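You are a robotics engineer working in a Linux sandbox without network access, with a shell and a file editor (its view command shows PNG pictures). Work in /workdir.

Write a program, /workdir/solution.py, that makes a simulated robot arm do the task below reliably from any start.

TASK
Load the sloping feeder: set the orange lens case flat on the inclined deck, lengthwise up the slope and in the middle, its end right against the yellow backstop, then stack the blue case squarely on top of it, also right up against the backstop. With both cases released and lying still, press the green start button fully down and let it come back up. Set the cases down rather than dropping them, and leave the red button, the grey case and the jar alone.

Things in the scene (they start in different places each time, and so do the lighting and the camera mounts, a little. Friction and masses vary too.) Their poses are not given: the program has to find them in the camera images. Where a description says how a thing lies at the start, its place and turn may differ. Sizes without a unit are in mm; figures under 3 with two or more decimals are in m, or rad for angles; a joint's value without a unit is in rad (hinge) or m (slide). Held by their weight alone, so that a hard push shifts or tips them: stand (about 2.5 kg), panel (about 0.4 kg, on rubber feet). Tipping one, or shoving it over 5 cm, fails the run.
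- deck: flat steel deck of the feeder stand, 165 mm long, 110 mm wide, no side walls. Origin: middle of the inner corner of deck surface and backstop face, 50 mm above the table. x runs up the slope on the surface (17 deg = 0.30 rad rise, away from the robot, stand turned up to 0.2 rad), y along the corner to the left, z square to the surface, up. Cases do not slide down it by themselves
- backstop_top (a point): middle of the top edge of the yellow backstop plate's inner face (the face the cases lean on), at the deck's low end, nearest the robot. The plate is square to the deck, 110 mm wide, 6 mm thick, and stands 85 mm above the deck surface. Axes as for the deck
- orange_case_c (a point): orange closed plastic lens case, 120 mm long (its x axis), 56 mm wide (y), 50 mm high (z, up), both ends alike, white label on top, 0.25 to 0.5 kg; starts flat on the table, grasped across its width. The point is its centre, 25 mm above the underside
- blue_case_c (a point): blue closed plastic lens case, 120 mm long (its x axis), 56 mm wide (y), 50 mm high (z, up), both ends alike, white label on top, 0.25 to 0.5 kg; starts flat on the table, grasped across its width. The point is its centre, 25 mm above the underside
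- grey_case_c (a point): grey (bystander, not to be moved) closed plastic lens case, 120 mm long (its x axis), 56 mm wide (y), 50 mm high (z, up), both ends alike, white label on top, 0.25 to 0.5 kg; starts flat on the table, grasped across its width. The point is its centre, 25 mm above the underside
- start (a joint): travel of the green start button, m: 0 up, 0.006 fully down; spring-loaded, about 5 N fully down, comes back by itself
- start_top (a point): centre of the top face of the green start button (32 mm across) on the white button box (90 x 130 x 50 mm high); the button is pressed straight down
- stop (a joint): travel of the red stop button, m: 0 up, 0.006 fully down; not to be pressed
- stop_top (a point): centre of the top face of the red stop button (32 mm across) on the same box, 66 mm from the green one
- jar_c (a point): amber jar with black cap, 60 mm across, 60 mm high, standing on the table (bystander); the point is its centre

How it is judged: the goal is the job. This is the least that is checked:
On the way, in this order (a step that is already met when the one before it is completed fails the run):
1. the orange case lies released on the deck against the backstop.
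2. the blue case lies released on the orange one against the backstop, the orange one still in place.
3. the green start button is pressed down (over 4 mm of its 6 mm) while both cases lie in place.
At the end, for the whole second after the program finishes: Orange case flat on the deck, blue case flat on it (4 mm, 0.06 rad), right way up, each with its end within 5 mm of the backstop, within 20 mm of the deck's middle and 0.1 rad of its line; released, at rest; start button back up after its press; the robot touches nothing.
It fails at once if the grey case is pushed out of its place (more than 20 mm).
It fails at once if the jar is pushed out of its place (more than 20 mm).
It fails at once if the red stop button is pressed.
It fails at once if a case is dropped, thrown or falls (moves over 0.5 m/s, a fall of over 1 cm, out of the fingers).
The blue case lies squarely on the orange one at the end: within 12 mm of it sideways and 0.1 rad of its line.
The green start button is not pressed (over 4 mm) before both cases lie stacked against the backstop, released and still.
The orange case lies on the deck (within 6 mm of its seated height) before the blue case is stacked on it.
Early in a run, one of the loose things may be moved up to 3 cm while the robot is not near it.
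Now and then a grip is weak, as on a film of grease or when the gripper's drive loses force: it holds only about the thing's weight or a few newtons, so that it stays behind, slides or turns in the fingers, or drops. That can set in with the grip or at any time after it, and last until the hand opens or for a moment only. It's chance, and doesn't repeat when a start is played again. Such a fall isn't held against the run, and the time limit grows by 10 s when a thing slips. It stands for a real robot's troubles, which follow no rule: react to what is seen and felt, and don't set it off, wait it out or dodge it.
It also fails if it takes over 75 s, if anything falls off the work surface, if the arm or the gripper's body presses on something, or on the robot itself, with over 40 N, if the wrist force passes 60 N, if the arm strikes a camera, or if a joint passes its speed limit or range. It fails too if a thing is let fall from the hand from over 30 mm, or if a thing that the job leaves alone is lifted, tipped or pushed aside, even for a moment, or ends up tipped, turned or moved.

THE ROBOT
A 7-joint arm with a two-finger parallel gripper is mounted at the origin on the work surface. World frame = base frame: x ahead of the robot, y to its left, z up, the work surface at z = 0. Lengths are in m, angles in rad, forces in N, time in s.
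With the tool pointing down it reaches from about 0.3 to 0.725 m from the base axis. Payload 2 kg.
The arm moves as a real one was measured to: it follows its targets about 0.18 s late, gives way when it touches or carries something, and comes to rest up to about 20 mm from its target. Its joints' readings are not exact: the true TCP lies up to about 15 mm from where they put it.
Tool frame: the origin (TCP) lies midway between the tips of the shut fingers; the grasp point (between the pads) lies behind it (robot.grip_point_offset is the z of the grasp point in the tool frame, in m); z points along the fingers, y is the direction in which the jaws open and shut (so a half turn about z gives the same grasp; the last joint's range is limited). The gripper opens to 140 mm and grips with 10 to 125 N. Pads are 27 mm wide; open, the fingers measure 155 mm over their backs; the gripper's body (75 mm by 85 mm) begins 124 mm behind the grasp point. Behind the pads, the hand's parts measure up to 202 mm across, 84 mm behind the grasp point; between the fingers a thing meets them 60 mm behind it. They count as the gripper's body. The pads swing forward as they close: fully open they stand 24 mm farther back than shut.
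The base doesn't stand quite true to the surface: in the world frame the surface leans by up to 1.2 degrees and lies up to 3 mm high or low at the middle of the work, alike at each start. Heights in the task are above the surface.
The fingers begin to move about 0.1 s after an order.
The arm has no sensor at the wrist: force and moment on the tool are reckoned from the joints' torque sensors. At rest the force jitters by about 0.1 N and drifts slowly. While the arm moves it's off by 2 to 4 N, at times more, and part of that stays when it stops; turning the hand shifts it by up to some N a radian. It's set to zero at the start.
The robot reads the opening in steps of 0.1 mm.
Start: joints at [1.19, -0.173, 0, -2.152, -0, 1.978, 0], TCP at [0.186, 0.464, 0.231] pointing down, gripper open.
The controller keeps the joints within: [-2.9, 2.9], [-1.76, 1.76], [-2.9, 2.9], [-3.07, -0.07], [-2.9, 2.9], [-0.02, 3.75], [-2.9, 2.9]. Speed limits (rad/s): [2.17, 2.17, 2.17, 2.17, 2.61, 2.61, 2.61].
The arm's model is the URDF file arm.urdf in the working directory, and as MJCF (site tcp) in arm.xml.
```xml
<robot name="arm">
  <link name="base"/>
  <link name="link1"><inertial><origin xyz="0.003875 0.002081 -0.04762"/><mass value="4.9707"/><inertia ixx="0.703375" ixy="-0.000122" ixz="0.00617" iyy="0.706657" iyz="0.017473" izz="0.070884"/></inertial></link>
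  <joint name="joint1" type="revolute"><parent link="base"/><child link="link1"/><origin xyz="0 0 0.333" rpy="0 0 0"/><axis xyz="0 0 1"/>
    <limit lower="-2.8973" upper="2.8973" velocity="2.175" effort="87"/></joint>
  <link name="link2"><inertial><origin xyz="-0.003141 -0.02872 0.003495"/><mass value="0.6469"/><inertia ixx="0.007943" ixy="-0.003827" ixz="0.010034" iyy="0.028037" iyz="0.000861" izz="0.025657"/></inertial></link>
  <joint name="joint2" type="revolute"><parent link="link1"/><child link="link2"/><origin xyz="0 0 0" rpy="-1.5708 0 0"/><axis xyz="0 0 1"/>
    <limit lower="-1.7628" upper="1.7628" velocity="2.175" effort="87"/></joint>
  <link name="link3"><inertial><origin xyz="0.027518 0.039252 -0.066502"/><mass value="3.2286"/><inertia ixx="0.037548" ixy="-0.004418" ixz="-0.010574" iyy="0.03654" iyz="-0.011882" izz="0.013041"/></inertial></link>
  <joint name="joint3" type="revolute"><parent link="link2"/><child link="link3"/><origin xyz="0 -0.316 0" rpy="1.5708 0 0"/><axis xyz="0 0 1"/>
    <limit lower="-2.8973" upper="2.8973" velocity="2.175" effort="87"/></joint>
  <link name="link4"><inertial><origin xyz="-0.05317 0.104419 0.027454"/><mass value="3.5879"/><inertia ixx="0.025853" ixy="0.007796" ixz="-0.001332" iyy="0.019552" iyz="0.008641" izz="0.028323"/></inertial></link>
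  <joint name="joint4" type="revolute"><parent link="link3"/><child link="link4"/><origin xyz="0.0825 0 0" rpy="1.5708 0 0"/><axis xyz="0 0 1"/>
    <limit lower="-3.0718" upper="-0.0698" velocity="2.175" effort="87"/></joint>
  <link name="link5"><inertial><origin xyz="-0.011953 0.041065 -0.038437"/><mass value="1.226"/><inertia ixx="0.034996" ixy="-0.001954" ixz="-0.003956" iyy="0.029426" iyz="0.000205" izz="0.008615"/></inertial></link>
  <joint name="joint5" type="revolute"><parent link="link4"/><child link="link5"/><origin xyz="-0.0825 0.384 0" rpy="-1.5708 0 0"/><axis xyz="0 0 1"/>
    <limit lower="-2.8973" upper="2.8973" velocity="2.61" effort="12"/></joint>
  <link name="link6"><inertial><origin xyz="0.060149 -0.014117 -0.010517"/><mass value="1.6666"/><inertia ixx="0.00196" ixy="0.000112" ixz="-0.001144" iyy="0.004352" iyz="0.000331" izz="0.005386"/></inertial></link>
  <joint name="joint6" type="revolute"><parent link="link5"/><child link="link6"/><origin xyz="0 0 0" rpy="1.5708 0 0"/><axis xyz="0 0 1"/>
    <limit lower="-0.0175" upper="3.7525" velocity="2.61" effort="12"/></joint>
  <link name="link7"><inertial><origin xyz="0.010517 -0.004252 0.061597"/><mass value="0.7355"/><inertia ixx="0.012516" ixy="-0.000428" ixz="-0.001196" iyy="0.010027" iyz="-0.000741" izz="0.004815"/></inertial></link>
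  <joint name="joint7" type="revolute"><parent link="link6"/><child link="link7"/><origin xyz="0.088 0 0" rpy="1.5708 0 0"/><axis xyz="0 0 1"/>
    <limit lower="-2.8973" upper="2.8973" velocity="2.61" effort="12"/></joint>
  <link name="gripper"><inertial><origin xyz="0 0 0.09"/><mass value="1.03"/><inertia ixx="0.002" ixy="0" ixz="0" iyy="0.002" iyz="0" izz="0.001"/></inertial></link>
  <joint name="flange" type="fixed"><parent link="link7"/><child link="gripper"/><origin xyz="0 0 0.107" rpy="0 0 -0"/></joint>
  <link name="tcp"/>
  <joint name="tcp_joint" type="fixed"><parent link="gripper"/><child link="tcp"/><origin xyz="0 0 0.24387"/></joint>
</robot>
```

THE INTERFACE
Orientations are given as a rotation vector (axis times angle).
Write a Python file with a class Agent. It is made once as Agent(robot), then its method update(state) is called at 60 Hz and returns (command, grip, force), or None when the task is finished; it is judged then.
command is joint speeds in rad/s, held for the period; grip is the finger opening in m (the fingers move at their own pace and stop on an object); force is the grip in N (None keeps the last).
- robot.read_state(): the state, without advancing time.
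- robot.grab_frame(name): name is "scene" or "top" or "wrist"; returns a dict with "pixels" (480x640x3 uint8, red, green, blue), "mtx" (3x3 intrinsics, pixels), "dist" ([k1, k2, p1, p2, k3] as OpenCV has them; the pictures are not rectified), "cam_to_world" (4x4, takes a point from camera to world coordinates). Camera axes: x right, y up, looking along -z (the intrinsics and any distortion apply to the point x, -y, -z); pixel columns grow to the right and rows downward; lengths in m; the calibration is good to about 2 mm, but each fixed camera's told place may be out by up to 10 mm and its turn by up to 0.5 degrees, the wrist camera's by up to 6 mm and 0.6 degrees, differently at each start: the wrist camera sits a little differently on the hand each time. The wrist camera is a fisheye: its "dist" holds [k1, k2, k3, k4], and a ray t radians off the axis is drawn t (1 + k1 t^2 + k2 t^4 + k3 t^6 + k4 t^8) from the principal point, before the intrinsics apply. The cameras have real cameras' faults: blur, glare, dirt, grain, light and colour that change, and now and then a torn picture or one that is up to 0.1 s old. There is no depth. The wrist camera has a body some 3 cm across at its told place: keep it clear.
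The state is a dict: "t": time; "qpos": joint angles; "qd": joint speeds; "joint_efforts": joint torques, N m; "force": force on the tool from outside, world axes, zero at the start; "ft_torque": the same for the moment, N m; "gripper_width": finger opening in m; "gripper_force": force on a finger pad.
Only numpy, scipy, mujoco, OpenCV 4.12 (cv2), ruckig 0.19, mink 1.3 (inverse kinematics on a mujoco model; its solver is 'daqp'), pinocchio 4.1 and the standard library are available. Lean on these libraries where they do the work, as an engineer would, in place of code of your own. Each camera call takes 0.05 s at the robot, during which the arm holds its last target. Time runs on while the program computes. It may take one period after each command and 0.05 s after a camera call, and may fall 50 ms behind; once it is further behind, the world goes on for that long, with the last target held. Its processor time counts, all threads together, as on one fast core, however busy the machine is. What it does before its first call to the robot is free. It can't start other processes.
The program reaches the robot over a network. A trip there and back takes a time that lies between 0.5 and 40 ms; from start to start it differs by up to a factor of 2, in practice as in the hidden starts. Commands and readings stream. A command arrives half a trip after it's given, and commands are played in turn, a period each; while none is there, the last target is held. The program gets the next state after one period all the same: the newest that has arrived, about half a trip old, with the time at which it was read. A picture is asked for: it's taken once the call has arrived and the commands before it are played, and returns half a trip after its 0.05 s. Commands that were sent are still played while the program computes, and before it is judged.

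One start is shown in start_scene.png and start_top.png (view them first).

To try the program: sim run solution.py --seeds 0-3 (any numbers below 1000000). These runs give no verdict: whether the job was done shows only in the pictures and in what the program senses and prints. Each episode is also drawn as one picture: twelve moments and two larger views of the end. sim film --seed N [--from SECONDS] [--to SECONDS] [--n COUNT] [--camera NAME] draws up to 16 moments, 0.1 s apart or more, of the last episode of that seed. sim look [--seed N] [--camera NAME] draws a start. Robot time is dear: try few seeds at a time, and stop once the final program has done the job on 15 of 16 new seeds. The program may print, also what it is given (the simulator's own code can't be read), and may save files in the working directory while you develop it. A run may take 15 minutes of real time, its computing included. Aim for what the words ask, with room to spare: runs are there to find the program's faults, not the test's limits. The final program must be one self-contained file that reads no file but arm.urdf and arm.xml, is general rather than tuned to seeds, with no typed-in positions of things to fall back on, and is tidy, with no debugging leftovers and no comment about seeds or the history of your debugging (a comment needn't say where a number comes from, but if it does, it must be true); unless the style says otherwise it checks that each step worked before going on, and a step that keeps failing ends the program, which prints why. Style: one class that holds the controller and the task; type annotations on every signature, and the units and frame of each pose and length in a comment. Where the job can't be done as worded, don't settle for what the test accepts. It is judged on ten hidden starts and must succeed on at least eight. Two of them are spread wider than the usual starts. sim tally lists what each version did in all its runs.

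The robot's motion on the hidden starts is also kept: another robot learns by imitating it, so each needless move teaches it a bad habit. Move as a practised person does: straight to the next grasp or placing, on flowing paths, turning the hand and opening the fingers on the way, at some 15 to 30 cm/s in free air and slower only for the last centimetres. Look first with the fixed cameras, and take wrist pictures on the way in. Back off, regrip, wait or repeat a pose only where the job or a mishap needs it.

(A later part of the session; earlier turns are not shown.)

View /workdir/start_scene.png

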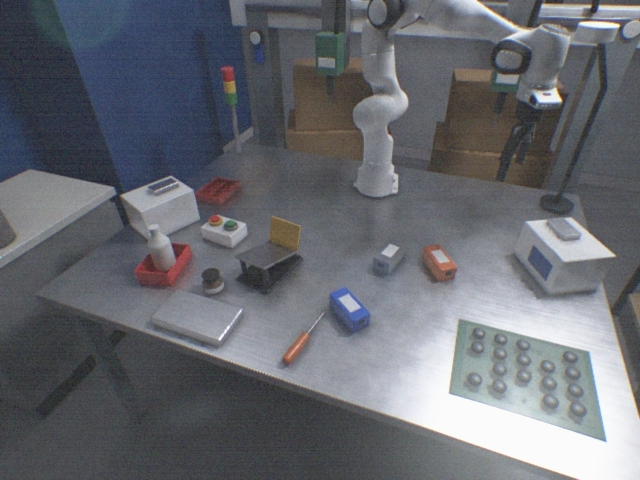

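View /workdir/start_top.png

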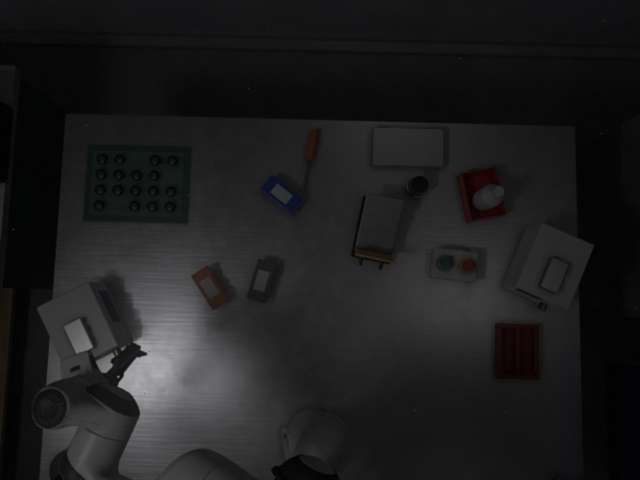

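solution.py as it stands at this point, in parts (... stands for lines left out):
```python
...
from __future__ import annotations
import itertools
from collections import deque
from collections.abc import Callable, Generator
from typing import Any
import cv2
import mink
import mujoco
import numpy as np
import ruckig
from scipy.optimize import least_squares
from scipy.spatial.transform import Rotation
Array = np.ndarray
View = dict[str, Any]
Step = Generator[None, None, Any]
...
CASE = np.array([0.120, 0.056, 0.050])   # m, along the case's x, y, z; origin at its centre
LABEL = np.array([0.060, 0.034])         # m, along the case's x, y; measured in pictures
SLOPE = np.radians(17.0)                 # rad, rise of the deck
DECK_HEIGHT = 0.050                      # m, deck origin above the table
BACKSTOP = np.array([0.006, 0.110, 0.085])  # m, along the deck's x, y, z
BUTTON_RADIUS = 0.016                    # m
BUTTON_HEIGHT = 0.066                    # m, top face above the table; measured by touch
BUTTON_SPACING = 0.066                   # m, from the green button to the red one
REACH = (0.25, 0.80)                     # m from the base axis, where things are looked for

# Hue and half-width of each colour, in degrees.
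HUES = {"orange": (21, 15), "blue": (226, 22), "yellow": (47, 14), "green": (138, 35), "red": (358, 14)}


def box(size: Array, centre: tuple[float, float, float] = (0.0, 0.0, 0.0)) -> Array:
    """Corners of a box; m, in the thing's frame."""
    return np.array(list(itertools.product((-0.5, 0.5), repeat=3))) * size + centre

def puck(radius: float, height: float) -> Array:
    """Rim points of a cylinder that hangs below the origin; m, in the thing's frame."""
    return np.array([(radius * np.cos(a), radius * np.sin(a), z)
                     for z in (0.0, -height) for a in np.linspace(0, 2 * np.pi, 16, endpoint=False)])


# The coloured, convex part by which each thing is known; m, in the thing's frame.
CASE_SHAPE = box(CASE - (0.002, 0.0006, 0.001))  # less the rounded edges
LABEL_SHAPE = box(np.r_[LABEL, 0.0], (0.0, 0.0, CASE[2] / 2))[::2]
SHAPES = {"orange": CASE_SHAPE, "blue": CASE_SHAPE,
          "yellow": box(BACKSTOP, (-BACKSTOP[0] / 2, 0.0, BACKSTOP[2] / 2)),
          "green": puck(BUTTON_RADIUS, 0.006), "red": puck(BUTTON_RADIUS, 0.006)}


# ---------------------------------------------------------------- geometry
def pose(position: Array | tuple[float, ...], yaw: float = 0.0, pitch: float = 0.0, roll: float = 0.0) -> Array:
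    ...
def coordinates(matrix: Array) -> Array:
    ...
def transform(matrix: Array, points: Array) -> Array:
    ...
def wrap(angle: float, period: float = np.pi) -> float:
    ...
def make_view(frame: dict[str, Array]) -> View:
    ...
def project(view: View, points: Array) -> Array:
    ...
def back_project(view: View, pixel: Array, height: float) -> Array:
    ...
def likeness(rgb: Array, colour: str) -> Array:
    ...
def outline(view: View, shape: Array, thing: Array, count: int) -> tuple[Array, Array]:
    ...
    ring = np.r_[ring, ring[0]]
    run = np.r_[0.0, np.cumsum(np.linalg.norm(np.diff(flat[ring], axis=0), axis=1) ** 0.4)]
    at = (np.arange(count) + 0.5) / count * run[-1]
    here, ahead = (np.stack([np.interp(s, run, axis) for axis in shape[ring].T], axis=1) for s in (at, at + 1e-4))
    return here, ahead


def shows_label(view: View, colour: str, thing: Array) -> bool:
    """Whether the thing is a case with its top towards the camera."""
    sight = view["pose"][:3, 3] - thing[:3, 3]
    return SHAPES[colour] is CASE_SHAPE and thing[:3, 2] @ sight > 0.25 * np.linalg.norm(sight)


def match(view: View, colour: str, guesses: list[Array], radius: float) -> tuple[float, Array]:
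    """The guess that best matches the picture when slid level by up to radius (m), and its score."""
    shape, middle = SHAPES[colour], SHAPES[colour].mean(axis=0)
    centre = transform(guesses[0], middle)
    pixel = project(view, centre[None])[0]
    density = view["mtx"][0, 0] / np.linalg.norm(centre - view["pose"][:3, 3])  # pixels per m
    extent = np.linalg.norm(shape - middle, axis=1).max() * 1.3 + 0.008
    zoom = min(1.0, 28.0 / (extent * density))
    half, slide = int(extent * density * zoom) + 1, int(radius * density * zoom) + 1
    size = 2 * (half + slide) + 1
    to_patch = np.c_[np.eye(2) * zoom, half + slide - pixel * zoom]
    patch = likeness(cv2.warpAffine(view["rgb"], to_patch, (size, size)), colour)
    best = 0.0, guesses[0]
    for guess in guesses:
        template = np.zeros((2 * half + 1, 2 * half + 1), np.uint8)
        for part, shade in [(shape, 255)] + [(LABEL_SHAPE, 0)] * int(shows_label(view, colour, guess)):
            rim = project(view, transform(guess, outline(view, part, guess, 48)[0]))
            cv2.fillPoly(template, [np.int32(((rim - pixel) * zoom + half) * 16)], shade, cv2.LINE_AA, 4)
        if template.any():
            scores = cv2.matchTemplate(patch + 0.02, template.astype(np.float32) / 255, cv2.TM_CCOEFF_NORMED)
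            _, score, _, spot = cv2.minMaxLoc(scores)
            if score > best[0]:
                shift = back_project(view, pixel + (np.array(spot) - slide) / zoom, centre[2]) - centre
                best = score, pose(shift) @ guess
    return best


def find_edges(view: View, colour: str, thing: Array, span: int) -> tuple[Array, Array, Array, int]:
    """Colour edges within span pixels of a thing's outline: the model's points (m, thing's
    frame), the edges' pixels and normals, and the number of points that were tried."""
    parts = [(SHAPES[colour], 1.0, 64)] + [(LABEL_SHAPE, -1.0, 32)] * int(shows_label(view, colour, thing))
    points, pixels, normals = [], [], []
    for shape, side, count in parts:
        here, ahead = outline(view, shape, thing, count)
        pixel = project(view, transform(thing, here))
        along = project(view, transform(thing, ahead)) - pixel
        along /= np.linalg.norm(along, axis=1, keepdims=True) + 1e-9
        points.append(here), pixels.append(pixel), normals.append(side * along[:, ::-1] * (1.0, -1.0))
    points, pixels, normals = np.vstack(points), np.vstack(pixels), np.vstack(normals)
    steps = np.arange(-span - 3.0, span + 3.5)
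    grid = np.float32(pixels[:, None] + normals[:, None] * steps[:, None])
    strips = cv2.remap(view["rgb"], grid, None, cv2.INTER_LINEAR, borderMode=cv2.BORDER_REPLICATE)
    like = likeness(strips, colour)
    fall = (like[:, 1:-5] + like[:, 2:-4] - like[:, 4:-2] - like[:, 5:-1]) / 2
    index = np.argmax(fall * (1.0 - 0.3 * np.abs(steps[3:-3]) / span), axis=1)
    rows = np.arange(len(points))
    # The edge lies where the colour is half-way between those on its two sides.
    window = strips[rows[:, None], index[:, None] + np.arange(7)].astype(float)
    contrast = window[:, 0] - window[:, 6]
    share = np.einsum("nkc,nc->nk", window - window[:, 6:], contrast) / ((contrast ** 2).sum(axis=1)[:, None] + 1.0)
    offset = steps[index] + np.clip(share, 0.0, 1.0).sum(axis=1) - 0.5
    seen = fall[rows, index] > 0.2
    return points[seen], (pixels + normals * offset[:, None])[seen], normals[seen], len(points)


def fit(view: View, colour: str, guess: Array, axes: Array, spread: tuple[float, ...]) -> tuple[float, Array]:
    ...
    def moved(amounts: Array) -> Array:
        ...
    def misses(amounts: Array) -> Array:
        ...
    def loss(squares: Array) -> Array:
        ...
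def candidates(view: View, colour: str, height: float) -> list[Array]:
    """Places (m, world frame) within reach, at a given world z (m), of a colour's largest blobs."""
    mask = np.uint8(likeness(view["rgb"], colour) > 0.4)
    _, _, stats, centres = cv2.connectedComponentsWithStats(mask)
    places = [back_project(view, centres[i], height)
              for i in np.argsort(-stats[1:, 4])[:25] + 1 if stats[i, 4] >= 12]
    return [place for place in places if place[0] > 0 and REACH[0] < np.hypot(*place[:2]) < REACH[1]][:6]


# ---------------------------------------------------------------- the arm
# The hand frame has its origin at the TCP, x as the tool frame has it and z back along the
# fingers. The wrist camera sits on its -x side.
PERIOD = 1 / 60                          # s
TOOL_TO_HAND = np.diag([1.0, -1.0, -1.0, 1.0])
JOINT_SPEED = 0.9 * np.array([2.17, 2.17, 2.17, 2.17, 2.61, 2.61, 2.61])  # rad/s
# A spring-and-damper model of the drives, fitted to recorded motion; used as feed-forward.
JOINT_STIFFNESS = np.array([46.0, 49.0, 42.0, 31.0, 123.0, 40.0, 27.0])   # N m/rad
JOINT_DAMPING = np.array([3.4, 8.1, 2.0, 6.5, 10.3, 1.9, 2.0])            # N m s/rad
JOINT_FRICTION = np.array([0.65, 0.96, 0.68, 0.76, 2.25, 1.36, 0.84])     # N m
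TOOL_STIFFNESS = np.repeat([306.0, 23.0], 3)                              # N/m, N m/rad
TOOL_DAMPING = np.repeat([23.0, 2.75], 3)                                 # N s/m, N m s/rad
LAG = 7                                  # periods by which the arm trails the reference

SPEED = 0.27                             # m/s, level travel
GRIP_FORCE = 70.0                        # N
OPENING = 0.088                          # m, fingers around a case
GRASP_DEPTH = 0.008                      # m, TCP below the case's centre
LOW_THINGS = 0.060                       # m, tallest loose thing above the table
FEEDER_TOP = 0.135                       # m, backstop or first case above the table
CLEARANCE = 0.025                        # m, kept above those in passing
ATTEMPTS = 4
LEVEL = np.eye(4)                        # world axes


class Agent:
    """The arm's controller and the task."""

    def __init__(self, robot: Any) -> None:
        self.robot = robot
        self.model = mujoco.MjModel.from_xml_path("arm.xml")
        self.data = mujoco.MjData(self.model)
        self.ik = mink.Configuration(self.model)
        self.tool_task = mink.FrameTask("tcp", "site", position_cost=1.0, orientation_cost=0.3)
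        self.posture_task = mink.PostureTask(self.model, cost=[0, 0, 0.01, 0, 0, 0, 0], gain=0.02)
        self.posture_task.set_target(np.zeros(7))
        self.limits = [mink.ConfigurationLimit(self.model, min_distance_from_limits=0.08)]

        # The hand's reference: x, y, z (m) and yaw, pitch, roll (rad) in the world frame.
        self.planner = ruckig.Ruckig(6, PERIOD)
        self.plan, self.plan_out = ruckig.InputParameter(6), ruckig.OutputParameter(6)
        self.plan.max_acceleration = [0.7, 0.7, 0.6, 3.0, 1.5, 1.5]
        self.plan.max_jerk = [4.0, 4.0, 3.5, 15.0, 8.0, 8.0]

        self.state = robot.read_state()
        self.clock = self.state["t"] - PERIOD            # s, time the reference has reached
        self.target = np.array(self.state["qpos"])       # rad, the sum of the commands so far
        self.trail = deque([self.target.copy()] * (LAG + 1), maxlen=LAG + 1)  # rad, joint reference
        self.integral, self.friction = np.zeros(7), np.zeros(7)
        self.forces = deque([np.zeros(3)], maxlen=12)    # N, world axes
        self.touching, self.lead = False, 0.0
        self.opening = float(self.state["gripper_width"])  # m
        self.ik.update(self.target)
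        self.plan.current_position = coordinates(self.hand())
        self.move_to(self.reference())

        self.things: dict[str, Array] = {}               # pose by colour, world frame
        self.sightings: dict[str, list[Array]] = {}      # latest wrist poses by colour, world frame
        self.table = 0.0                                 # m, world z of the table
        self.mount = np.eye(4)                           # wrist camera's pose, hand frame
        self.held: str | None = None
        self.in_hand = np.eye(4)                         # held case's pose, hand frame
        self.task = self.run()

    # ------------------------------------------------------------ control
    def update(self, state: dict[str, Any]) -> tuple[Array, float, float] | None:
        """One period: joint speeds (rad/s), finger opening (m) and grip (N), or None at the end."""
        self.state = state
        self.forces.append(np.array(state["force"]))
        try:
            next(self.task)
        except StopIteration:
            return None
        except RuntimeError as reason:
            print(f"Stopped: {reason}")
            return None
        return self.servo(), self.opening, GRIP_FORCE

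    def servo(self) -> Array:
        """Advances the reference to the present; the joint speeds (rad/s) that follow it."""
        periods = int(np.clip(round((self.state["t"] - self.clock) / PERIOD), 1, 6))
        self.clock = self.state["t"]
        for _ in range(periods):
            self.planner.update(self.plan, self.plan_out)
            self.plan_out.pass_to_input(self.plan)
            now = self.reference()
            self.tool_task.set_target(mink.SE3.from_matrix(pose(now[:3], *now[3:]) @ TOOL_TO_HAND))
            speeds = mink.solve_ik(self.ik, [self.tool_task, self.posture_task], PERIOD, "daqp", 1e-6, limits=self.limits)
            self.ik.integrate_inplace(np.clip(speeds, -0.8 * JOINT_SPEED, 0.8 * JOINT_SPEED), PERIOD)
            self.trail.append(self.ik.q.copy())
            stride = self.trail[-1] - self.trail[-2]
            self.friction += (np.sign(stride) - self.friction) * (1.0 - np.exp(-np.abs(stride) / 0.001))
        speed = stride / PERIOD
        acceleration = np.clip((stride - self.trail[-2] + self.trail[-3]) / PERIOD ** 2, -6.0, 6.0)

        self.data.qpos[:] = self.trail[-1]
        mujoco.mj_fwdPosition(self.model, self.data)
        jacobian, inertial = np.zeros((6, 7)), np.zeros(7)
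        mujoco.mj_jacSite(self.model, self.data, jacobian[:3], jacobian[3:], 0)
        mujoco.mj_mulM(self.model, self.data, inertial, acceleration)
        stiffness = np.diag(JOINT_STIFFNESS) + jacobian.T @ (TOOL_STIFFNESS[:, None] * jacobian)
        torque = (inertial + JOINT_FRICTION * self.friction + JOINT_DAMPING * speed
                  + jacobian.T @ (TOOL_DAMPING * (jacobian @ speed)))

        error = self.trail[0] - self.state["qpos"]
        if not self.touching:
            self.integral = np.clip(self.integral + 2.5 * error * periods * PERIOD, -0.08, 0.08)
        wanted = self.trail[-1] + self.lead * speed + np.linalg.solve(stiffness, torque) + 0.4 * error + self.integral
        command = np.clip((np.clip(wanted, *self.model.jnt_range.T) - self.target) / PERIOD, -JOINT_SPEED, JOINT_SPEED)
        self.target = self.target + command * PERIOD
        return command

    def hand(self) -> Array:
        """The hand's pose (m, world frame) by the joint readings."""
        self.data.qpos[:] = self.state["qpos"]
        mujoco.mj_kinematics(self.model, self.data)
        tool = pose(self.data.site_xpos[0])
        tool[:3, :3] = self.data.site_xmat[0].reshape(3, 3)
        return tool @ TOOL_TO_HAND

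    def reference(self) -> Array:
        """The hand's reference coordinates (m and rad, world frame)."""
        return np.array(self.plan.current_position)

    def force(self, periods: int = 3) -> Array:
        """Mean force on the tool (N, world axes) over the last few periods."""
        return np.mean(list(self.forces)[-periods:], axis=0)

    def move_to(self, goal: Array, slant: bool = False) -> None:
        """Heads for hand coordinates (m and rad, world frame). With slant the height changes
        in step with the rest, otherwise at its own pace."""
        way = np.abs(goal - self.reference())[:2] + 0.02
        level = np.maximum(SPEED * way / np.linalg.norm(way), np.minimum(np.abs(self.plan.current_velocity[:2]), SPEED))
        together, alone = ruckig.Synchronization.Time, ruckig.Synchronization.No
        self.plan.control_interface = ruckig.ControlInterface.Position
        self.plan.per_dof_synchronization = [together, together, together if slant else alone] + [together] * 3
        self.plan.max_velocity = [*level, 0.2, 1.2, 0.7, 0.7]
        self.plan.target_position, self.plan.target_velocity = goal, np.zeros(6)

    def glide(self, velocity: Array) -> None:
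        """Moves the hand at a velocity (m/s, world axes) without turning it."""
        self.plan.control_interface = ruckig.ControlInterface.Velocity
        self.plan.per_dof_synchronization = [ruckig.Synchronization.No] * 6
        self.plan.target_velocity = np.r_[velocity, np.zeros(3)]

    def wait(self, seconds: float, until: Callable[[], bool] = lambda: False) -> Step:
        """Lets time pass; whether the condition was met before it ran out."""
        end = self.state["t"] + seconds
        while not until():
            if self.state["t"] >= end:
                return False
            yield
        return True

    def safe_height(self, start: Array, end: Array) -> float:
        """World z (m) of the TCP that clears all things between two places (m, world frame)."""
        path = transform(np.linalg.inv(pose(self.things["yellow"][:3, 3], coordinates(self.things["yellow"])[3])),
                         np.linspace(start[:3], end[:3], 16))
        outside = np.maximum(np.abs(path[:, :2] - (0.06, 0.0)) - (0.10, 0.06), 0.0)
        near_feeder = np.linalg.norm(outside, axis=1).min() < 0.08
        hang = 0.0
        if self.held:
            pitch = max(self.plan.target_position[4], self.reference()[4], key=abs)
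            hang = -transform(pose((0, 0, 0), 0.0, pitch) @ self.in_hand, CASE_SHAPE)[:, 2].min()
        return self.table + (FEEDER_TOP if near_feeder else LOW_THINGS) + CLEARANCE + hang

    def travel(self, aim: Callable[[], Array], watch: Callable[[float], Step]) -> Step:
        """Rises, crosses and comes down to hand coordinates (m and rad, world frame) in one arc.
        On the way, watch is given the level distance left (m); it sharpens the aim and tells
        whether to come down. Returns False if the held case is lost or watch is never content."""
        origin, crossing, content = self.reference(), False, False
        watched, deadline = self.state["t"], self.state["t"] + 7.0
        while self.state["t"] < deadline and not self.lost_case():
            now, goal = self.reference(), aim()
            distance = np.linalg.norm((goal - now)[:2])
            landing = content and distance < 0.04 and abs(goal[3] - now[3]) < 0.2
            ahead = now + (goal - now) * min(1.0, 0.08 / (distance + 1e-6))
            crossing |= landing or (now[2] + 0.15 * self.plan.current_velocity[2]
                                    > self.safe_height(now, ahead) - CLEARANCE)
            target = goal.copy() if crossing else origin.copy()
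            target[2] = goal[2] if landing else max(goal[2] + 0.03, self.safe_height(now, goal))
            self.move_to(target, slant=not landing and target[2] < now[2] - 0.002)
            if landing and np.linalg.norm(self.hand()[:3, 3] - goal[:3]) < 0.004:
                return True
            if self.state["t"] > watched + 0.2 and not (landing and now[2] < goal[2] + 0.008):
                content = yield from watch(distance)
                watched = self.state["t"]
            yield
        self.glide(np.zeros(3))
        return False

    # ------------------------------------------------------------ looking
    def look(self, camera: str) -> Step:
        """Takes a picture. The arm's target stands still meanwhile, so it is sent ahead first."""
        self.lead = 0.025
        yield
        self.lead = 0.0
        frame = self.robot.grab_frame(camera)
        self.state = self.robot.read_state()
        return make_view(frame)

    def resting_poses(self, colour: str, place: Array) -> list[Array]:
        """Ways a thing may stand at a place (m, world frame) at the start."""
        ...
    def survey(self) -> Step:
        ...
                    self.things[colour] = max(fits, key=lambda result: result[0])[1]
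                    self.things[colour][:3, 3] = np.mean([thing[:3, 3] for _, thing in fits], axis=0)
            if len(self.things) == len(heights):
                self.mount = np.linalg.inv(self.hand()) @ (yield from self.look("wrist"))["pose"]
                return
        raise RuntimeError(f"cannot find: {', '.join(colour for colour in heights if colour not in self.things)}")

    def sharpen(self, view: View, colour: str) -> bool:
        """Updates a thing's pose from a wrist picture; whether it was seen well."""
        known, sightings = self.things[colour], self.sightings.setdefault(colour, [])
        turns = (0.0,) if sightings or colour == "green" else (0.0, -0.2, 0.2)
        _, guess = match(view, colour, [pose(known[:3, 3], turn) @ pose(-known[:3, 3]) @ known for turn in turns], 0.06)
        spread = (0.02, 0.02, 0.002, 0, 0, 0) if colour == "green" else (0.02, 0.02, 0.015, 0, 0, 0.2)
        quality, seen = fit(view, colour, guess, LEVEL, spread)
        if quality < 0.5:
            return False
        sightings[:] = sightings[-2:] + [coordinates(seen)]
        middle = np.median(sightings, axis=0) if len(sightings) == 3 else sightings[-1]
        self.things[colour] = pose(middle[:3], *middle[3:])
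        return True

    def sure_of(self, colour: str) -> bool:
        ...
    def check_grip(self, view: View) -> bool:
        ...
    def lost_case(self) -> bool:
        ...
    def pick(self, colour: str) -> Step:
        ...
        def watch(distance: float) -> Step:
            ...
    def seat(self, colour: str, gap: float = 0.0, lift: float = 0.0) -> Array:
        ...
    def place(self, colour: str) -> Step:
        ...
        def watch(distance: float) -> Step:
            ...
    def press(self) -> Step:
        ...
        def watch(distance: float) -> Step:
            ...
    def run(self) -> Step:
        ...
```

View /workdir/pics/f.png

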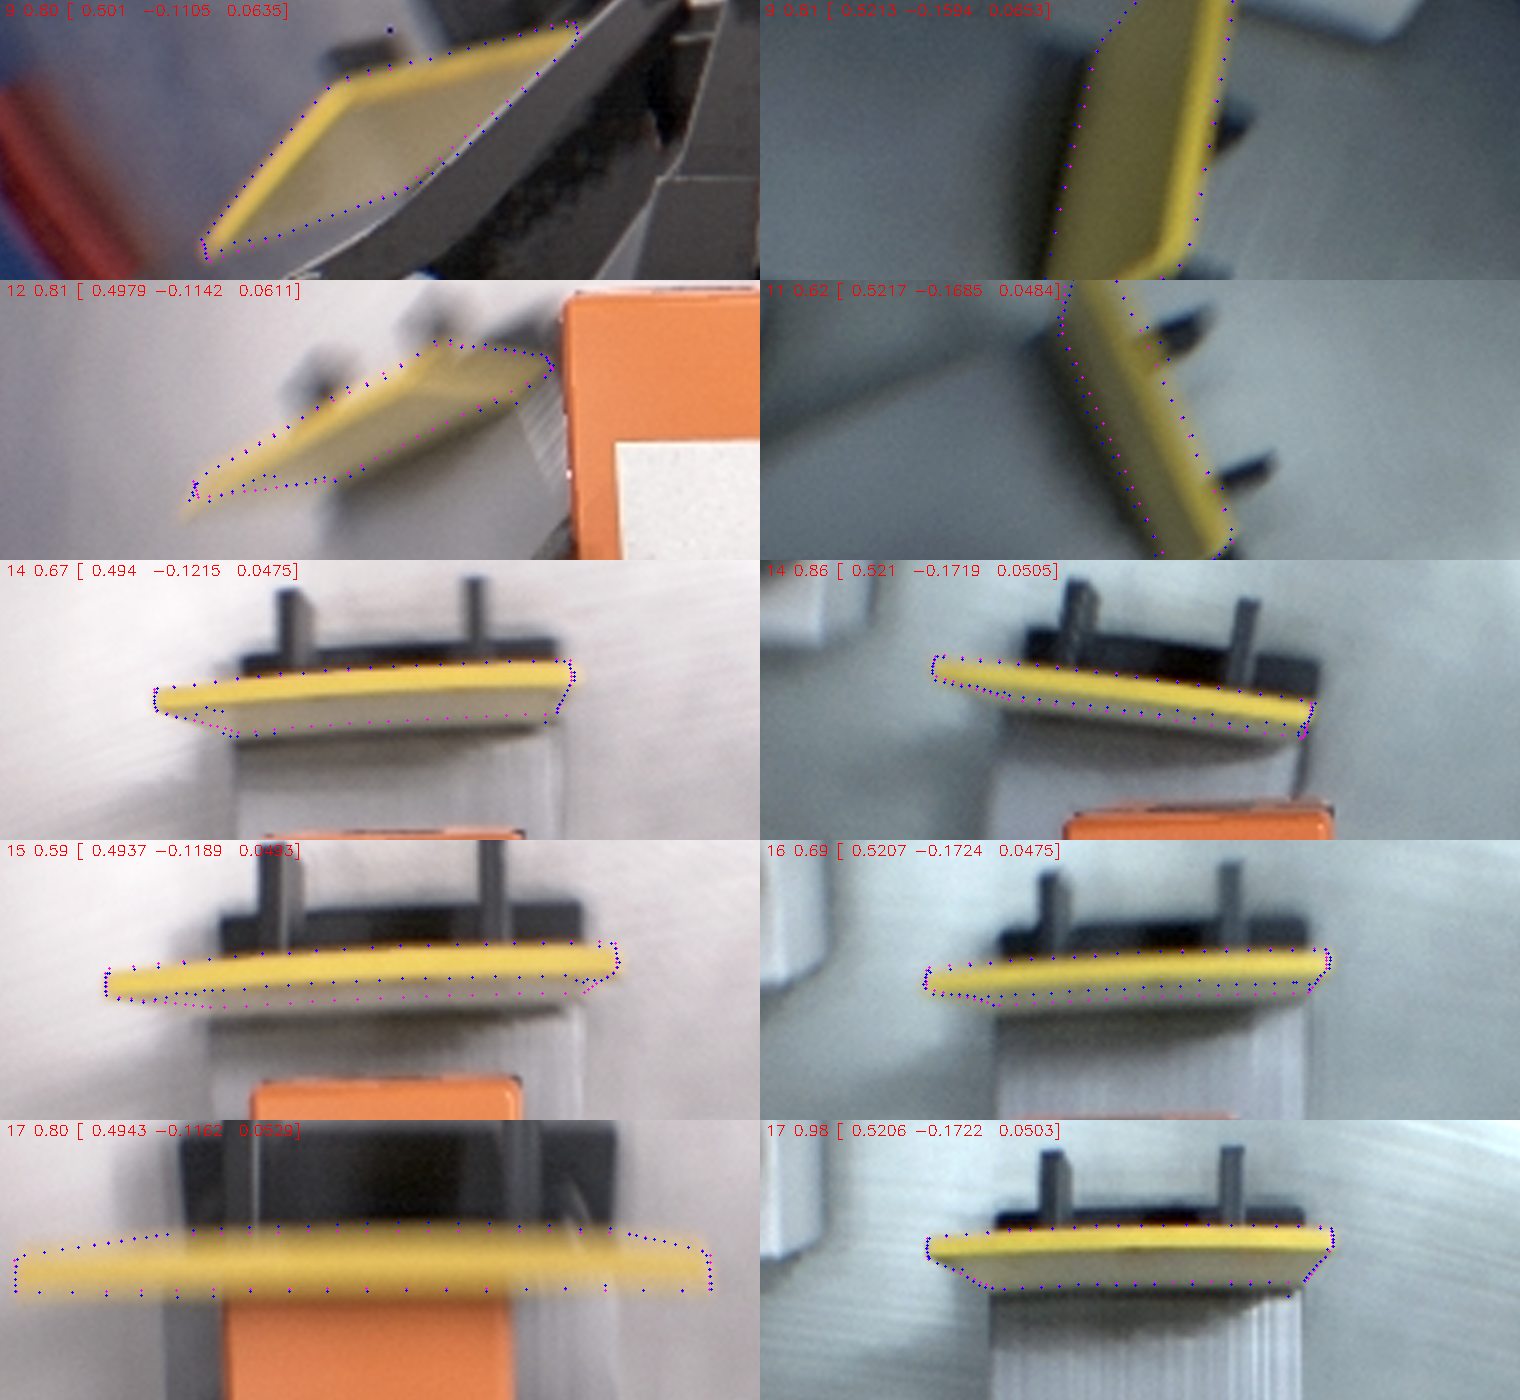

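```bash
cd /workdir; python - <<'E'
s=open('solution.py').read()
def rep(a,b,n=1):
    global s
    assert s.count(a)>=1,a
    s=s.replace(a,b)
rep('''SHAPES = {"orange"''','''BACKSTOP_RIM = box(BACKSTOP * (1.0, 0.99, 0.0), (-BACKSTOP[0] / 2, 0.0, BACKSTOP[2]))[::2]
SHAPES = {"orange"''')
rep('''
          "green": puck(BUTTON_RADIUS, 0.006), "red": puck(BUTTON_RADIUS, 0.006)}''','''
          "green": puck(BUTTON_RADIUS, 0.006)}''')
rep(', "red": (358, 14)}','}')
rep('BUTTON_SPACING = 0.066                   # m, from the green button to the red one\n','')
a=s.index('def shows_label');b=s.index('def match')
s=s[:a]+'''def visible_parts(view: View, colour: str, thing: Array) -> list[tuple[Array, bool]]:
    """The shapes (m, thing's frame) that a camera sees of a thing, and whether each has its colour."""
    eye = transform(np.linalg.inv(thing), view["pose"][:3, 3])
    if SHAPES[colour] is CASE_SHAPE and eye[2] > 0.25 * np.linalg.norm(eye):
        return [(CASE_SHAPE, True), (LABEL_SHAPE, False)]
    if colour == "yellow" and view["fisheye"] and abs(eye[0]) < 0.2 * eye[2] and abs(eye[1]) < 0.07:
        return [(BACKSTOP_RIM, True)]  # seen edge-on, the plate's faces are too pale to trust
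    return [(SHAPES[colour], True)]


'''+s[b:]
rep('''for part, shade in [(shape, 255)] + [(LABEL_SHAPE, 0)] * int(shows_label(view, colour, guess)):''','''for part, coloured in visible_parts(view, colour, guess):''')
rep('], shade, cv2.LINE_AA','], 255 * coloured, cv2.LINE_AA')
rep('''    parts = [(SHAPES[colour], 1.0, 64)] + [(LABEL_SHAPE, -1.0, 32)] * int(shows_label(view, colour, thing))
''','')
rep('''    for shape, side, count in parts:
        here, ahead = outline(view, shape, thing, count)''','''    for shape, coloured in visible_parts(view, colour, thing):
        here, ahead = outline(view, shape, thing, 64 if coloured else 32)''')
rep('''        points.append(here), pixels.append(pixel), normals.append(side * along[:, ::-1] * (1.0, -1.0))''','''        points.append(here)
        pixels.append(pixel)
        normals.append(along[:, ::-1] * ((1.0, -1.0) if coloured else (-1.0, 1.0)))''')
rep('OPENING = 0.088','OPENING = 0.084');rep('GRASP_DEPTH = 0.008','GRASP_DEPTH = 0.010')
rep('FEEDER_TOP = 0.135                       # m, backstop or first case above the table','FEEDER_TOP = 0.132                       # m, backstop above the table')
rep('''        self.table = 0.0                                 # m, world z of the table
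''','''        self.homes: dict[str, Array] = {}                # where each case was first grasped, world frame
        self.loaded: dict[str, Array] = {}               # poses of the cases in place, deck frame
        self.table = 0.0                                 # m, world z of the table
''')
rep('''        self.task = self.run()''','''        self.grasp: Array | None = None                  # the same as first seen after the grasp
        self.task = self.run()''')
a=s.index('    def safe_height');b=s.index('    # ------------------------------------------------------------ looking')
s=s[:a]+'''    def safe_height(self, start: Array, end: Array) -> float:
        """World z (m) of the TCP that clears all things between two places (m, world frame)."""
        path, deck = np.linspace(start[:3], end[:3], 16), coordinates(self.things["yellow"])
        along = transform(np.linalg.inv(pose(deck[:3], deck[3])), path)[:, :2]
        from_feeder = np.linalg.norm(np.maximum(np.abs(along - (0.06, 0.0)) - (0.10, 0.06), 0.0), axis=1).min()
        top = self.table + (FEEDER_TOP if from_feeder < 0.08 else LOW_THINGS)
        for colour in set(CASES) - {self.held}:
            if np.linalg.norm((path - self.things[colour][:3, 3])[:, :2], axis=1).min() < 0.13:
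                top = max(top, transform(self.things[colour], CASE_SHAPE)[:, 2].max())
        if self.held:
            pitch = max(self.plan.target_position[4], self.reference()[4], key=abs)
            top -= transform(pose((0, 0, 0), 0.0, pitch) @ self.in_hand, CASE_SHAPE)[:, 2].min()
        return top + CLEARANCE

    def travel(self, aim: Callable[[], Array], watch: Callable[[float], Step],
               give_up: Callable[[], bool] = lambda: False) -> Step:
        """Rises, crosses and comes down to hand coordinates (m and rad, world frame) in one arc;
        whether it got there. On the way, watch is given the level distance left (m): it sharpens
        the aim and tells whether to come down. A bump or the loss of a held case ends the move."""
        origin, crossing, content = self.reference(), False, False
        watched, deadline = self.state["t"], self.state["t"] + 7.0
        while self.state["t"] < deadline and not self.lost_case() and not give_up():
            now, goal = self.reference(), aim()
            distance = np.linalg.norm((goal - now)[:2])
            landing = content and distance < 0.04 and np.abs(goal - now)[3:].max() < 0.2
            ahead = now + (goal - now) * min(1.0, 0.08 / (distance + 1e-6))
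            crossing |= landing or (now[2] + 0.2 * self.plan.current_velocity[2]
                                    > self.safe_height(now, ahead) - CLEARANCE)
            target = goal.copy() if crossing else origin.copy()
            target[2] = goal[2] if landing else max(goal[2] + 0.03, self.safe_height(now, goal))
            self.move_to(target, slant=not landing and target[2] < now[2] - 0.002)
            if landing and np.linalg.norm(self.hand()[:3, 3] - goal[:3]) < 0.004:
                return True
            if landing and self.force()[2] - np.median(self.forces, axis=0)[2] > BUMP:
                self.move_to(coordinates(self.hand()) + (0, 0, 0.02, 0, 0, 0))
                return False
            if self.state["t"] > watched + 0.17 and not (landing and now[2] < goal[2] + 0.004):
                content = yield from watch(distance)
                watched = self.state["t"]
            yield
        self.glide(np.zeros(3))
        return False

'''+s[b:]
rep('deque([np.zeros(3)], maxlen=12)','deque([np.zeros(3)], maxlen=60)')
rep('ATTEMPTS = 4\n','BUMP = 12.0                              # N, rise in force that ends a descent\nATTEMPTS = 4\nCASES = ("orange", "blue")               # in the order of loading\n')
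a=s.index('    def sharpen')
s=s[:a]+'''    def sharpen(self, view: View, colour: str) -> None:
        """Updates a thing's pose from a wrist picture, if it is seen well there."""
        known, sightings = self.things[colour], self.sightings[colour]
        turns = (0.0,) if sightings or colour == "green" else (0.0, -0.2, 0.2)
        score, guess = match(view, colour, [pose(known[:3, 3], turn) @ pose(-known[:3, 3]) @ known for turn in turns], 0.06)
        tilt = 0.1 if colour in CASES and known[2, 2] < 0.997 else 0.0
        spread = (0.02, 0.02, 0.001, 0, 0, 0) if colour == "green" else (0.02, 0.02, 0.01, tilt, tilt, 0.2)
        quality, seen = fit(view, colour, guess, LEVEL, spread)
        if score > 0.55 and quality > 0.5 and abs(seen[2, 3] - known[2, 3]) < 0.03:
            latest = coordinates(seen)
            sightings[:] = sightings[-2:] + [latest]
            middle = latest if len(sightings) < 3 else np.median(sightings, axis=0)
            self.things[colour] = pose(middle[:3], *middle[3:])

    def sure_of(self, colour: str) -> bool:
        """Whether two of the latest wrist pictures agree on where a thing is."""
        return any(np.linalg.norm(a[:3] - b[:3]) < 0.008 for a, b in itertools.combinations(self.sightings[colour], 2))

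    def check_grip(self, view: View) -> None:
        """Updates the held case's pose in the hand from a wrist picture, if it is seen well there."""
        hand = view["pose"] @ np.linalg.inv(self.mount)
        spread = (0.01, 0.005, 0.01, 0, 0.1, 0)
        quality, seen = fit(view, self.held, hand @ self.in_hand, hand, spread)
        if quality < 0.6:
            guesses = [hand @ pose((0, 0, -sunk)) @ self.in_hand @ pose((0, 0, 0), 0.0, turn)
                       for sunk in (0.0, 0.015) for turn in (-0.5, -0.25, 0.0, 0.25, 0.5)]
            retry = fit(view, self.held, match(view, self.held, guesses, 0.02)[1], hand, spread)
            quality, seen = max((quality, seen), retry, key=lambda result: result[0])
        if quality > 0.5:
            self.in_hand = np.linalg.inv(hand) @ seen
            if self.grasp is None:
                self.grasp = self.in_hand

    def lost_case(self) -> bool:
        """Whether the fingers have closed on nothing where they should hold a case."""
        return self.held is not None and self.state["gripper_width"] < CASE[2] - 0.004

    def slip(self) -> tuple[float, float]:
        """How far the held case has slid (m) and turned (rad) in the fingers."""
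        if self.grasp is None:
            return 0.0, 0.0
        change = coordinates(self.in_hand) - coordinates(self.grasp)
        return float(np.linalg.norm(change[:3])), abs(change[4])

    def inspect(self, colour: str) -> Step:
        """A case's pose in the deck frame, from a wrist picture that shows both; None if it doesn't."""
        view = yield from self.look("wrist")
        deck_quality, deck = fit(view, "yellow", self.things["yellow"], LEVEL, (0.01, 0.01, 0.005, 0, 0, 0.1))
        guess = match(view, colour, [self.things[colour]], 0.03)[1]
        quality, case = fit(view, colour, guess, deck, (0.01, 0.01, 0.005, 0.02, 0.05, 0.1))
        if quality > 0.5:
            self.things[colour] = case
        return np.linalg.inv(deck) @ case if min(deck_quality, quality) > 0.5 else None

    def find_again(self, colour: str) -> Step:
        """Finds a case that has got away, on the table or on the feeder."""
        self.held, self.opening = None, OPENING
        yield from self.wait(0.3)
        for _ in range(ATTEMPTS):
            for camera in ("wrist", "scene", "top"):
                view = yield from self.look(camera)
                guesses = [match(view, colour, poses, 0.03) for poses in self.fallen_poses(view, colour)]
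                fits = [fit(view, colour, guess, LEVEL, (0.02, 0.02, 0.01, 0.1, 0.1, 0.2))
                        for score, guess in sorted(guesses, key=lambda result: -result[0])[:4] if score > 0.6]
                quality, case = max(fits, key=lambda result: result[0], default=(0.0, LEVEL))
                if quality > (0.65 if camera == "wrist" else 0.8):
                    self.things[colour] = case
                    return
            now = self.reference()
            self.move_to(np.r_[now[:2] * (1.0 - 0.08 / np.hypot(*now[:2])), max(now[2], self.table + 0.25), now[3], 0, 0])
            yield from self.wait(0.9)
        raise RuntimeError(f"the {colour} case got away and is not to be seen right way up")

    def fallen_poses(self, view: View, colour: str) -> list[list[Array]]:
        """Groups of poses (world frame) in which a loose case could explain a blob of its colour."""
        deck, turns = self.things["yellow"], np.arange(12) * np.pi / 12
        groups = [[pose(place, yaw) for yaw in turns] for place in candidates(view, colour, self.table + CASE[2] / 2)]
        for layer in range(1 + len(set(self.loaded) - {colour})):
            middle = transform(deck, np.array([0.07, 0.0, CASE[2] * (layer + 0.5)]))
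            for place in candidates(view, colour, middle[2]):
                x, y, _ = transform(np.linalg.inv(deck), place)
                if np.hypot(x - 0.07, y) < 0.10:
                    groups.append([deck @ pose((x, y, CASE[2] * (layer + 0.5)), yaw) for yaw in turns])
        return groups

    # ------------------------------------------------------------ the task
    def seat(self, colour: str) -> Array:
        """Where a case belongs (m, deck frame): in the middle, or squarely on the first case."""
        if colour == CASES[0]:
            return pose((CASE[0] / 2, 0.0, CASE[2] / 2))
        below = coordinates(self.loaded[CASES[0]])
        return pose((CASE[0] / 2, below[1], 1.5 * CASE[2]), below[3])

    def is_seated(self, colour: str, case: Array) -> bool:
        """Whether a case's pose (m, deck frame) is close enough to where it belongs."""
        miss = coordinates(np.linalg.inv(self.seat(colour)) @ case)
        return bool(miss[0] < 0.0035 and np.all(np.abs(miss[1:]) < (0.008, 0.008, 0.06, 0.1, 0.1)))

    def pick(self, colour: str) -> Step:
        """Grasps a case across its width; whether it is in the fingers."""
        self.sightings[colour], self.opening = [], OPENING
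        preferred = (self.reference()[3] + coordinates(self.things["yellow"])[3]) / 2
        if abs(wrap(coordinates(self.things[colour])[3] - preferred, 2 * np.pi)) > np.pi / 2:
            self.things[colour] = self.things[colour] @ pose((0, 0, 0), np.pi)

        def aim() -> Array:
            """The grasp, shifted so that the fingers come down along the case's sides."""
            goal = coordinates(self.things[colour] @ pose((0, 0, -GRASP_DEPTH)))
            goal[:2] += self.things[colour][:2, 2] * np.clip(self.reference()[2] - goal[2] - 0.02, 0.0, 0.05)
            return goal

        def watch(distance: float) -> Step:
            if distance < 0.20:
                self.sharpen((yield from self.look("wrist")), colour)
            return self.sure_of(colour)

        if not (yield from self.travel(aim, watch)):
            return False
        self.opening = 0.0
        yield from self.wait(0.6, lambda: self.state["gripper_force"] > 0.5 * GRIP_FORCE)
        if abs(self.state["gripper_width"] - CASE[1]) > 0.004:
            return False
        self.held, self.grasp = colour, None
        self.in_hand = pose(transform(np.linalg.inv(self.hand()), self.things[colour][:3, 3]) * (1, 0, 1))
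        if colour not in self.homes:
            self.homes[colour] = self.things[colour]
            self.table = self.things[colour][2, 3] - CASE[2] / 2
        self.check_grip((yield from self.look("wrist")))
        return True

    def feel_down(self, bed: Array, backstop: bool) -> Step:
        """Lowers the held case by touch to about a pose (world frame), first against the backstop
        and then down along it if there is one; whether the contacts were felt."""
        axes, begun, bias = bed[:3, :3], self.state["t"], self.force(4)
        against, down = not backstop, False
        while self.state["t"] < begun + 3.0 and not self.lost_case():
            if self.state["t"] < begun + 0.15:
                bias = self.force(6)
            push, _, load = (self.force() - bias) @ axes
            gap, _, lift = transform(np.linalg.inv(bed), (self.hand() @ self.in_hand)[:3, 3])
            self.touching |= max(push, load) > 2.0
            against |= push > 2.5 + max(load, 0.0) or gap < -OVERTRAVEL
            down = load > 5.5
            if against and (down or lift < -OVERTRAVEL) and (not backstop or push > 1.5 or gap < -OVERTRAVEL):
                break
            inward = np.clip(0.008 * (3.5 + max(load, 0.0) * (not against) - push), -0.02, 0.025) * (backstop and gap > -OVERTRAVEL)
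            downward = np.clip(0.008 * (7.0 - load), -0.02, 0.03) if against else min(0.02, 3.0 * (lift - 0.009), -0.004 * (load - 2.0) if load > 2.0 else 1.0)
            self.glide(-axes @ (inward, 0.0, downward))
            yield
        self.glide(np.zeros(3))
        return down and not self.lost_case() and gap > -OVERTRAVEL

    def release(self) -> Step:
        """Opens the fingers, eases off the contact and starts to rise."""
        self.things[self.held] = self.hand() @ self.in_hand
        self.opening, self.held = OPENING, None
        self.move_to(coordinates(self.hand()))
        yield from self.wait(1.0, lambda: self.state["gripper_width"] > CASE[1] + 0.004)
        self.touching = False
        self.move_to(self.reference() + (0, 0, 0.06, 0, 0, 0))

    def put_back(self, colour: str) -> Step:
        """Sets the held case down on the table where it first lay."""
        yaw = coordinates(self.homes[colour])[3]
        bed = pose(self.homes[colour][:3, 3], yaw + np.pi * (abs(wrap(yaw - self.reference()[3], 2 * np.pi)) > np.pi / 2))

        def watch(distance: float) -> Step:
            self.check_grip((yield from self.look("wrist")))
            return True

        if (yield from self.travel(lambda: coordinates(bed @ pose((0, 0, 0.008)) @ np.linalg.inv(self.in_hand)), watch)):
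            yield from self.feel_down(bed, backstop=False)
        if self.lost_case():
            yield from self.find_again(colour)
        elif transform(self.hand() @ self.in_hand, CASE_SHAPE)[:, 2].min() > bed[2, 3] - CASE[2] / 2 + 0.015:
            raise RuntimeError(f"cannot set the {colour} case back on the table")
        else:
            yield from self.release()

    def place(self, colour: str) -> Step:
        """Carries the held case to the feeder, sets it down against the backstop and lets go;
        whether it got that far. A case that slips early or turns far is not carried on."""
        start = self.reference()

        def bed() -> Array:
            return self.things["yellow"] @ self.seat(colour)

        def watch(distance: float) -> Step:
            view = yield from self.look("wrist")
            self.check_grip(view)
            if distance < 0.15:
                self.sharpen(view, "yellow")
            return self.sure_of("yellow")

        def slipping() -> bool:
            slid, turned = self.slip()
            early = np.linalg.norm((self.reference() - start)[:2]) < 0.3 * np.linalg.norm(bed()[:2, 3] - start[:2])
            return turned > 0.4 or (early and (slid > 0.008 or turned > 0.15))

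        for _ in range(ATTEMPTS):
            self.sightings["yellow"], self.touching = [], False
            if (yield from self.travel(lambda: coordinates(bed() @ pose(HOVER) @ np.linalg.inv(self.in_hand)), watch, slipping)):
                felt = yield from self.feel_down(bed(), backstop=True)
                if not felt and not self.lost_case():
                    self.check_grip((yield from self.look("wrist")))
                    felt = abs((np.linalg.inv(bed()) @ self.hand() @ self.in_hand)[2, 3]) < 0.005
                if felt:
                    yield from self.release()
                    return True
            if self.lost_case() or slipping():
                break
        self.touching = False
        return False

    def load(self, colour: str) -> Step:
        """One try at getting a case from where it lies to its place on the feeder."""
        if not (yield from self.pick(colour)):
            yield from self.find_again(colour)
        elif (yield from self.place(colour)):
            for _ in range(3):
                case = yield from self.inspect(colour)
                if case is not None and self.is_seated(colour, case):
                    self.loaded[colour] = case
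                    return
            yield from self.find_again(colour)
        elif self.lost_case():
            yield from self.find_again(colour)
        else:
            yield from self.put_back(colour)

    def press(self) -> Step:
        """Presses the start button and comes off it; whether it was felt to go fully down."""
        self.sightings["green"], yaw = [], self.reference()[3]
        self.things["green"][2, 3] = self.things["yellow"][2, 3] - DECK_HEIGHT + BUTTON_HEIGHT

        def watch(distance: float) -> Step:
            if self.reference()[2] > transform(self.things[CASES[1]], CASE_SHAPE)[:, 2].max():
                self.opening = 0.0
            if distance < 0.15:
                self.sharpen((yield from self.look("wrist")), "green")
            return self.sure_of("green") and self.state["gripper_width"] < 0.01

        if not (yield from self.travel(lambda: np.r_[self.things["green"][:3, 3] + (0, 0, 0.012), yaw, 0, 0], watch)):
            return False
        self.glide(np.array([0, 0, -0.025]))
        yield from self.wait(0.15)
        bias, self.touching = self.force(6), True
        yield from self.wait(3.0, lambda: (self.force() - bias)[2] > 10.0)
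        self.move_to(self.reference() + (0, 0, 0.07, 0, 0, 0))
        yield from self.wait(1.0)
        return True

    def run(self) -> Step:
        """The whole job."""
        yield from self.survey()
        for colour in CASES:
            for _ in range(ATTEMPTS):
                yield from self.load(colour)
                if colour in self.loaded:
                    break
            else:
                raise RuntimeError(f"the {colour} case is not in place after {ATTEMPTS} tries")
        yield from self.press()
'''
rep('ATTEMPTS = 4\n','HOVER = (0.007, 0.0, 0.012)              # m, deck axes: where touch takes over from sight\nOVERTRAVEL = 0.009                       # m, how far past its seen place a contact is sought\nATTEMPTS = 4\n')
open('solution.py','w').write(s)
E
cat >> devtail.txt <<'E'
def _wrap(name):
    f = getattr(_Base, name)
    def g(s, *a, **k):
        t = s.state['t']; r = yield from f(s, *a, **k)
        x = coordinates(r).round(4) if isinstance(r, np.ndarray) else r
        if name == 'feel_down': x = (r, coordinates(np.linalg.inv(a[0]) @ s.hand() @ s.in_hand).round(4), np.round(s.slip(), 3))
        if name == 'find_again': x = coordinates(s.things[a[0]]).round(3)
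        if name not in ('pick', 'place') or not r: print(f"{t:.1f}-{s.state['t']:.1f} {name} {[b for b in a if isinstance(b, str)]} {x}")
        return r
    setattr(Agent, name, g)
np.set_printoptions(suppress=True, linewidth=200)
for _n in ('pick', 'place', 'feel_down', 'inspect', 'find_again', 'put_back', 'press'): _wrap(_n)
E
sed -i 's/for sh in \[SHAPES\[c\]\]+.*$/for sh,_ in visible_parts(v,c,T):/' an.py
cat > go.sh <<'E'
cd /workdir; cat solution.py devtail.txt $2 > dev.py; sim run dev.py --seeds $1 | grep -v "printed:" | sed 's/(forces smoothed.*limit)//'
E
time bash go.sh 0-2
```

```text
seed 0: stopped at 31.04 s: the program stopped with an error, or used up its computing time (31.04 s, 0.38 s of it while the program computed)
  peaks : {'wrist_N': 14.56, 'joint_speed': 0.58}
    Traceback (most recent call last):
      File "/workdir/dev.py", line 777, in update
        pickle.dump(_LOG, open(name, 'wb'))
        ~~~~~~~~~~~^^^^^^^^^^^^^^^^^^^^^^^^
    OSError: [Errno 27] File too large
    6.4-8.0 feel_down [] (np.True_, array([ 0.0012,  0.0002,  0.0012, -0.0022, -0.0198, -0.0013]), array([0.001, 0.012]))
    8.1-8.2 inspect ['orange'] [ 0.0642 -0.0027  0.0229  0.0011 -0.0718 -0.0067]
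    8.2-8.3 inspect ['orange'] [ 0.0645 -0.0027  0.0227  0.0051 -0.0814 -0.0095]
    8.3-8.3 inspect ['orange'] [ 0.0645 -0.0027  0.0226  0.0045 -0.0803 -0.0112]
    8.3-8.7 find_again ['orange'] [ 0.542 -0.128  0.097 -0.178 -0.273  0.006]
    12.1-13.6 feel_down [] (np.True_, array([ 0.0004, -0.0023,  0.0009, -0.0067, -0.0204, -0.0026]), array([0.003, 0.044]))
    13.8-13.8 inspect ['orange'] [ 0.0648 -0.0064  0.0221  0.0007 -0.0869 -0.0102]
    13.8-13.9 inspect ['orange'] [ 0.0633 -0.0059  0.0239 -0.0035 -0.031  -0.0072]
    17.2-17.7 place ['blue'] False
    19.0-19.5 feel_down [] (np.True_, array([-0.0006, -0.0004, -0.0006,  0.001 , -0.0007,  0.0011]), array([0.01 , 0.092]))
    17.7-19.7 put_back ['blue'] None
    24.5-26.0 feel_down [] (np.True_, array([ 0.0001, -0.0007,  0.0023, -0.0004, -0.0181, -0.0029]), array([0.   , 0.004]))
    26.2-26.2 inspect ['blue'] [ 0.0608 -0.0092  0.0757  0.0003 -0.0275 -0.0109]
    26.2-30.9 press [] True
    /workdir/data/r_1799223303.086.pkl
seed 1: ran (23.6 s, 0.44 s of it while the program computed)
  peaks : {'wrist_N': 12.36, 'joint_speed': 0.43}
    6.4-7.8 feel_down [] (np.True_, array([ 0.0011,  0.0027,  0.0001,  0.0017, -0.011 , -0.0008]), array([0.005, 0.068]))
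    7.9-8.0 inspect ['orange'] [ 0.0619  0.0003  0.0242 -0.0021 -0.0198 -0.0006]
    15.7-17.6 feel_down [] (np.True_, array([ 0.0011,  0.    , -0.001 , -0.0003, -0.0177, -0.0056]), array([0.   , 0.007]))
    17.8-17.9 inspect ['blue'] [ 0.0611 -0.001   0.0747 -0.0021 -0.0311 -0.0103]
    17.9-22.1 press [] True
    /workdir/data/r_1799223260.239.pkl
seed 2: ran (22.92 s, 0.53 s of it while the program computed)
  peaks : {'wrist_N': 14.79, 'joint_speed': 0.46}
    6.5-8.4 feel_down [] (np.True_, array([ 0.0009,  0.0005,  0.0006, -0.0026, -0.0202, -0.0011]), array([0.   , 0.004]))
    8.6-8.7 inspect ['orange'] [ 0.0631 -0.0017  0.0245  0.0004 -0.0586 -0.0004]
    15.0-16.9 feel_down [] (np.True_, array([ 0.0009, -0.0007,  0.0005,  0.0004, -0.0167, -0.0013]), array([0.001, 0.002]))
    17.0-17.1 inspect ['blue'] [ 0.0612 -0.0041  0.074   0.0054 -0.0316 -0.0034]
    17.1-21.4 press [] True
    /workdir/data/r_1799223256.026.pkl
seed 0 drawn, picture: /workdir/pics/film_21_0.png
seed 1 drawn, picture: /workdir/pics/film_21_1.png
seed 2 drawn, picture: /workdir/pics/film_21_2.png
3 run

real	2m6.982s
user	0m0.079s
sys	0m0.023s
```

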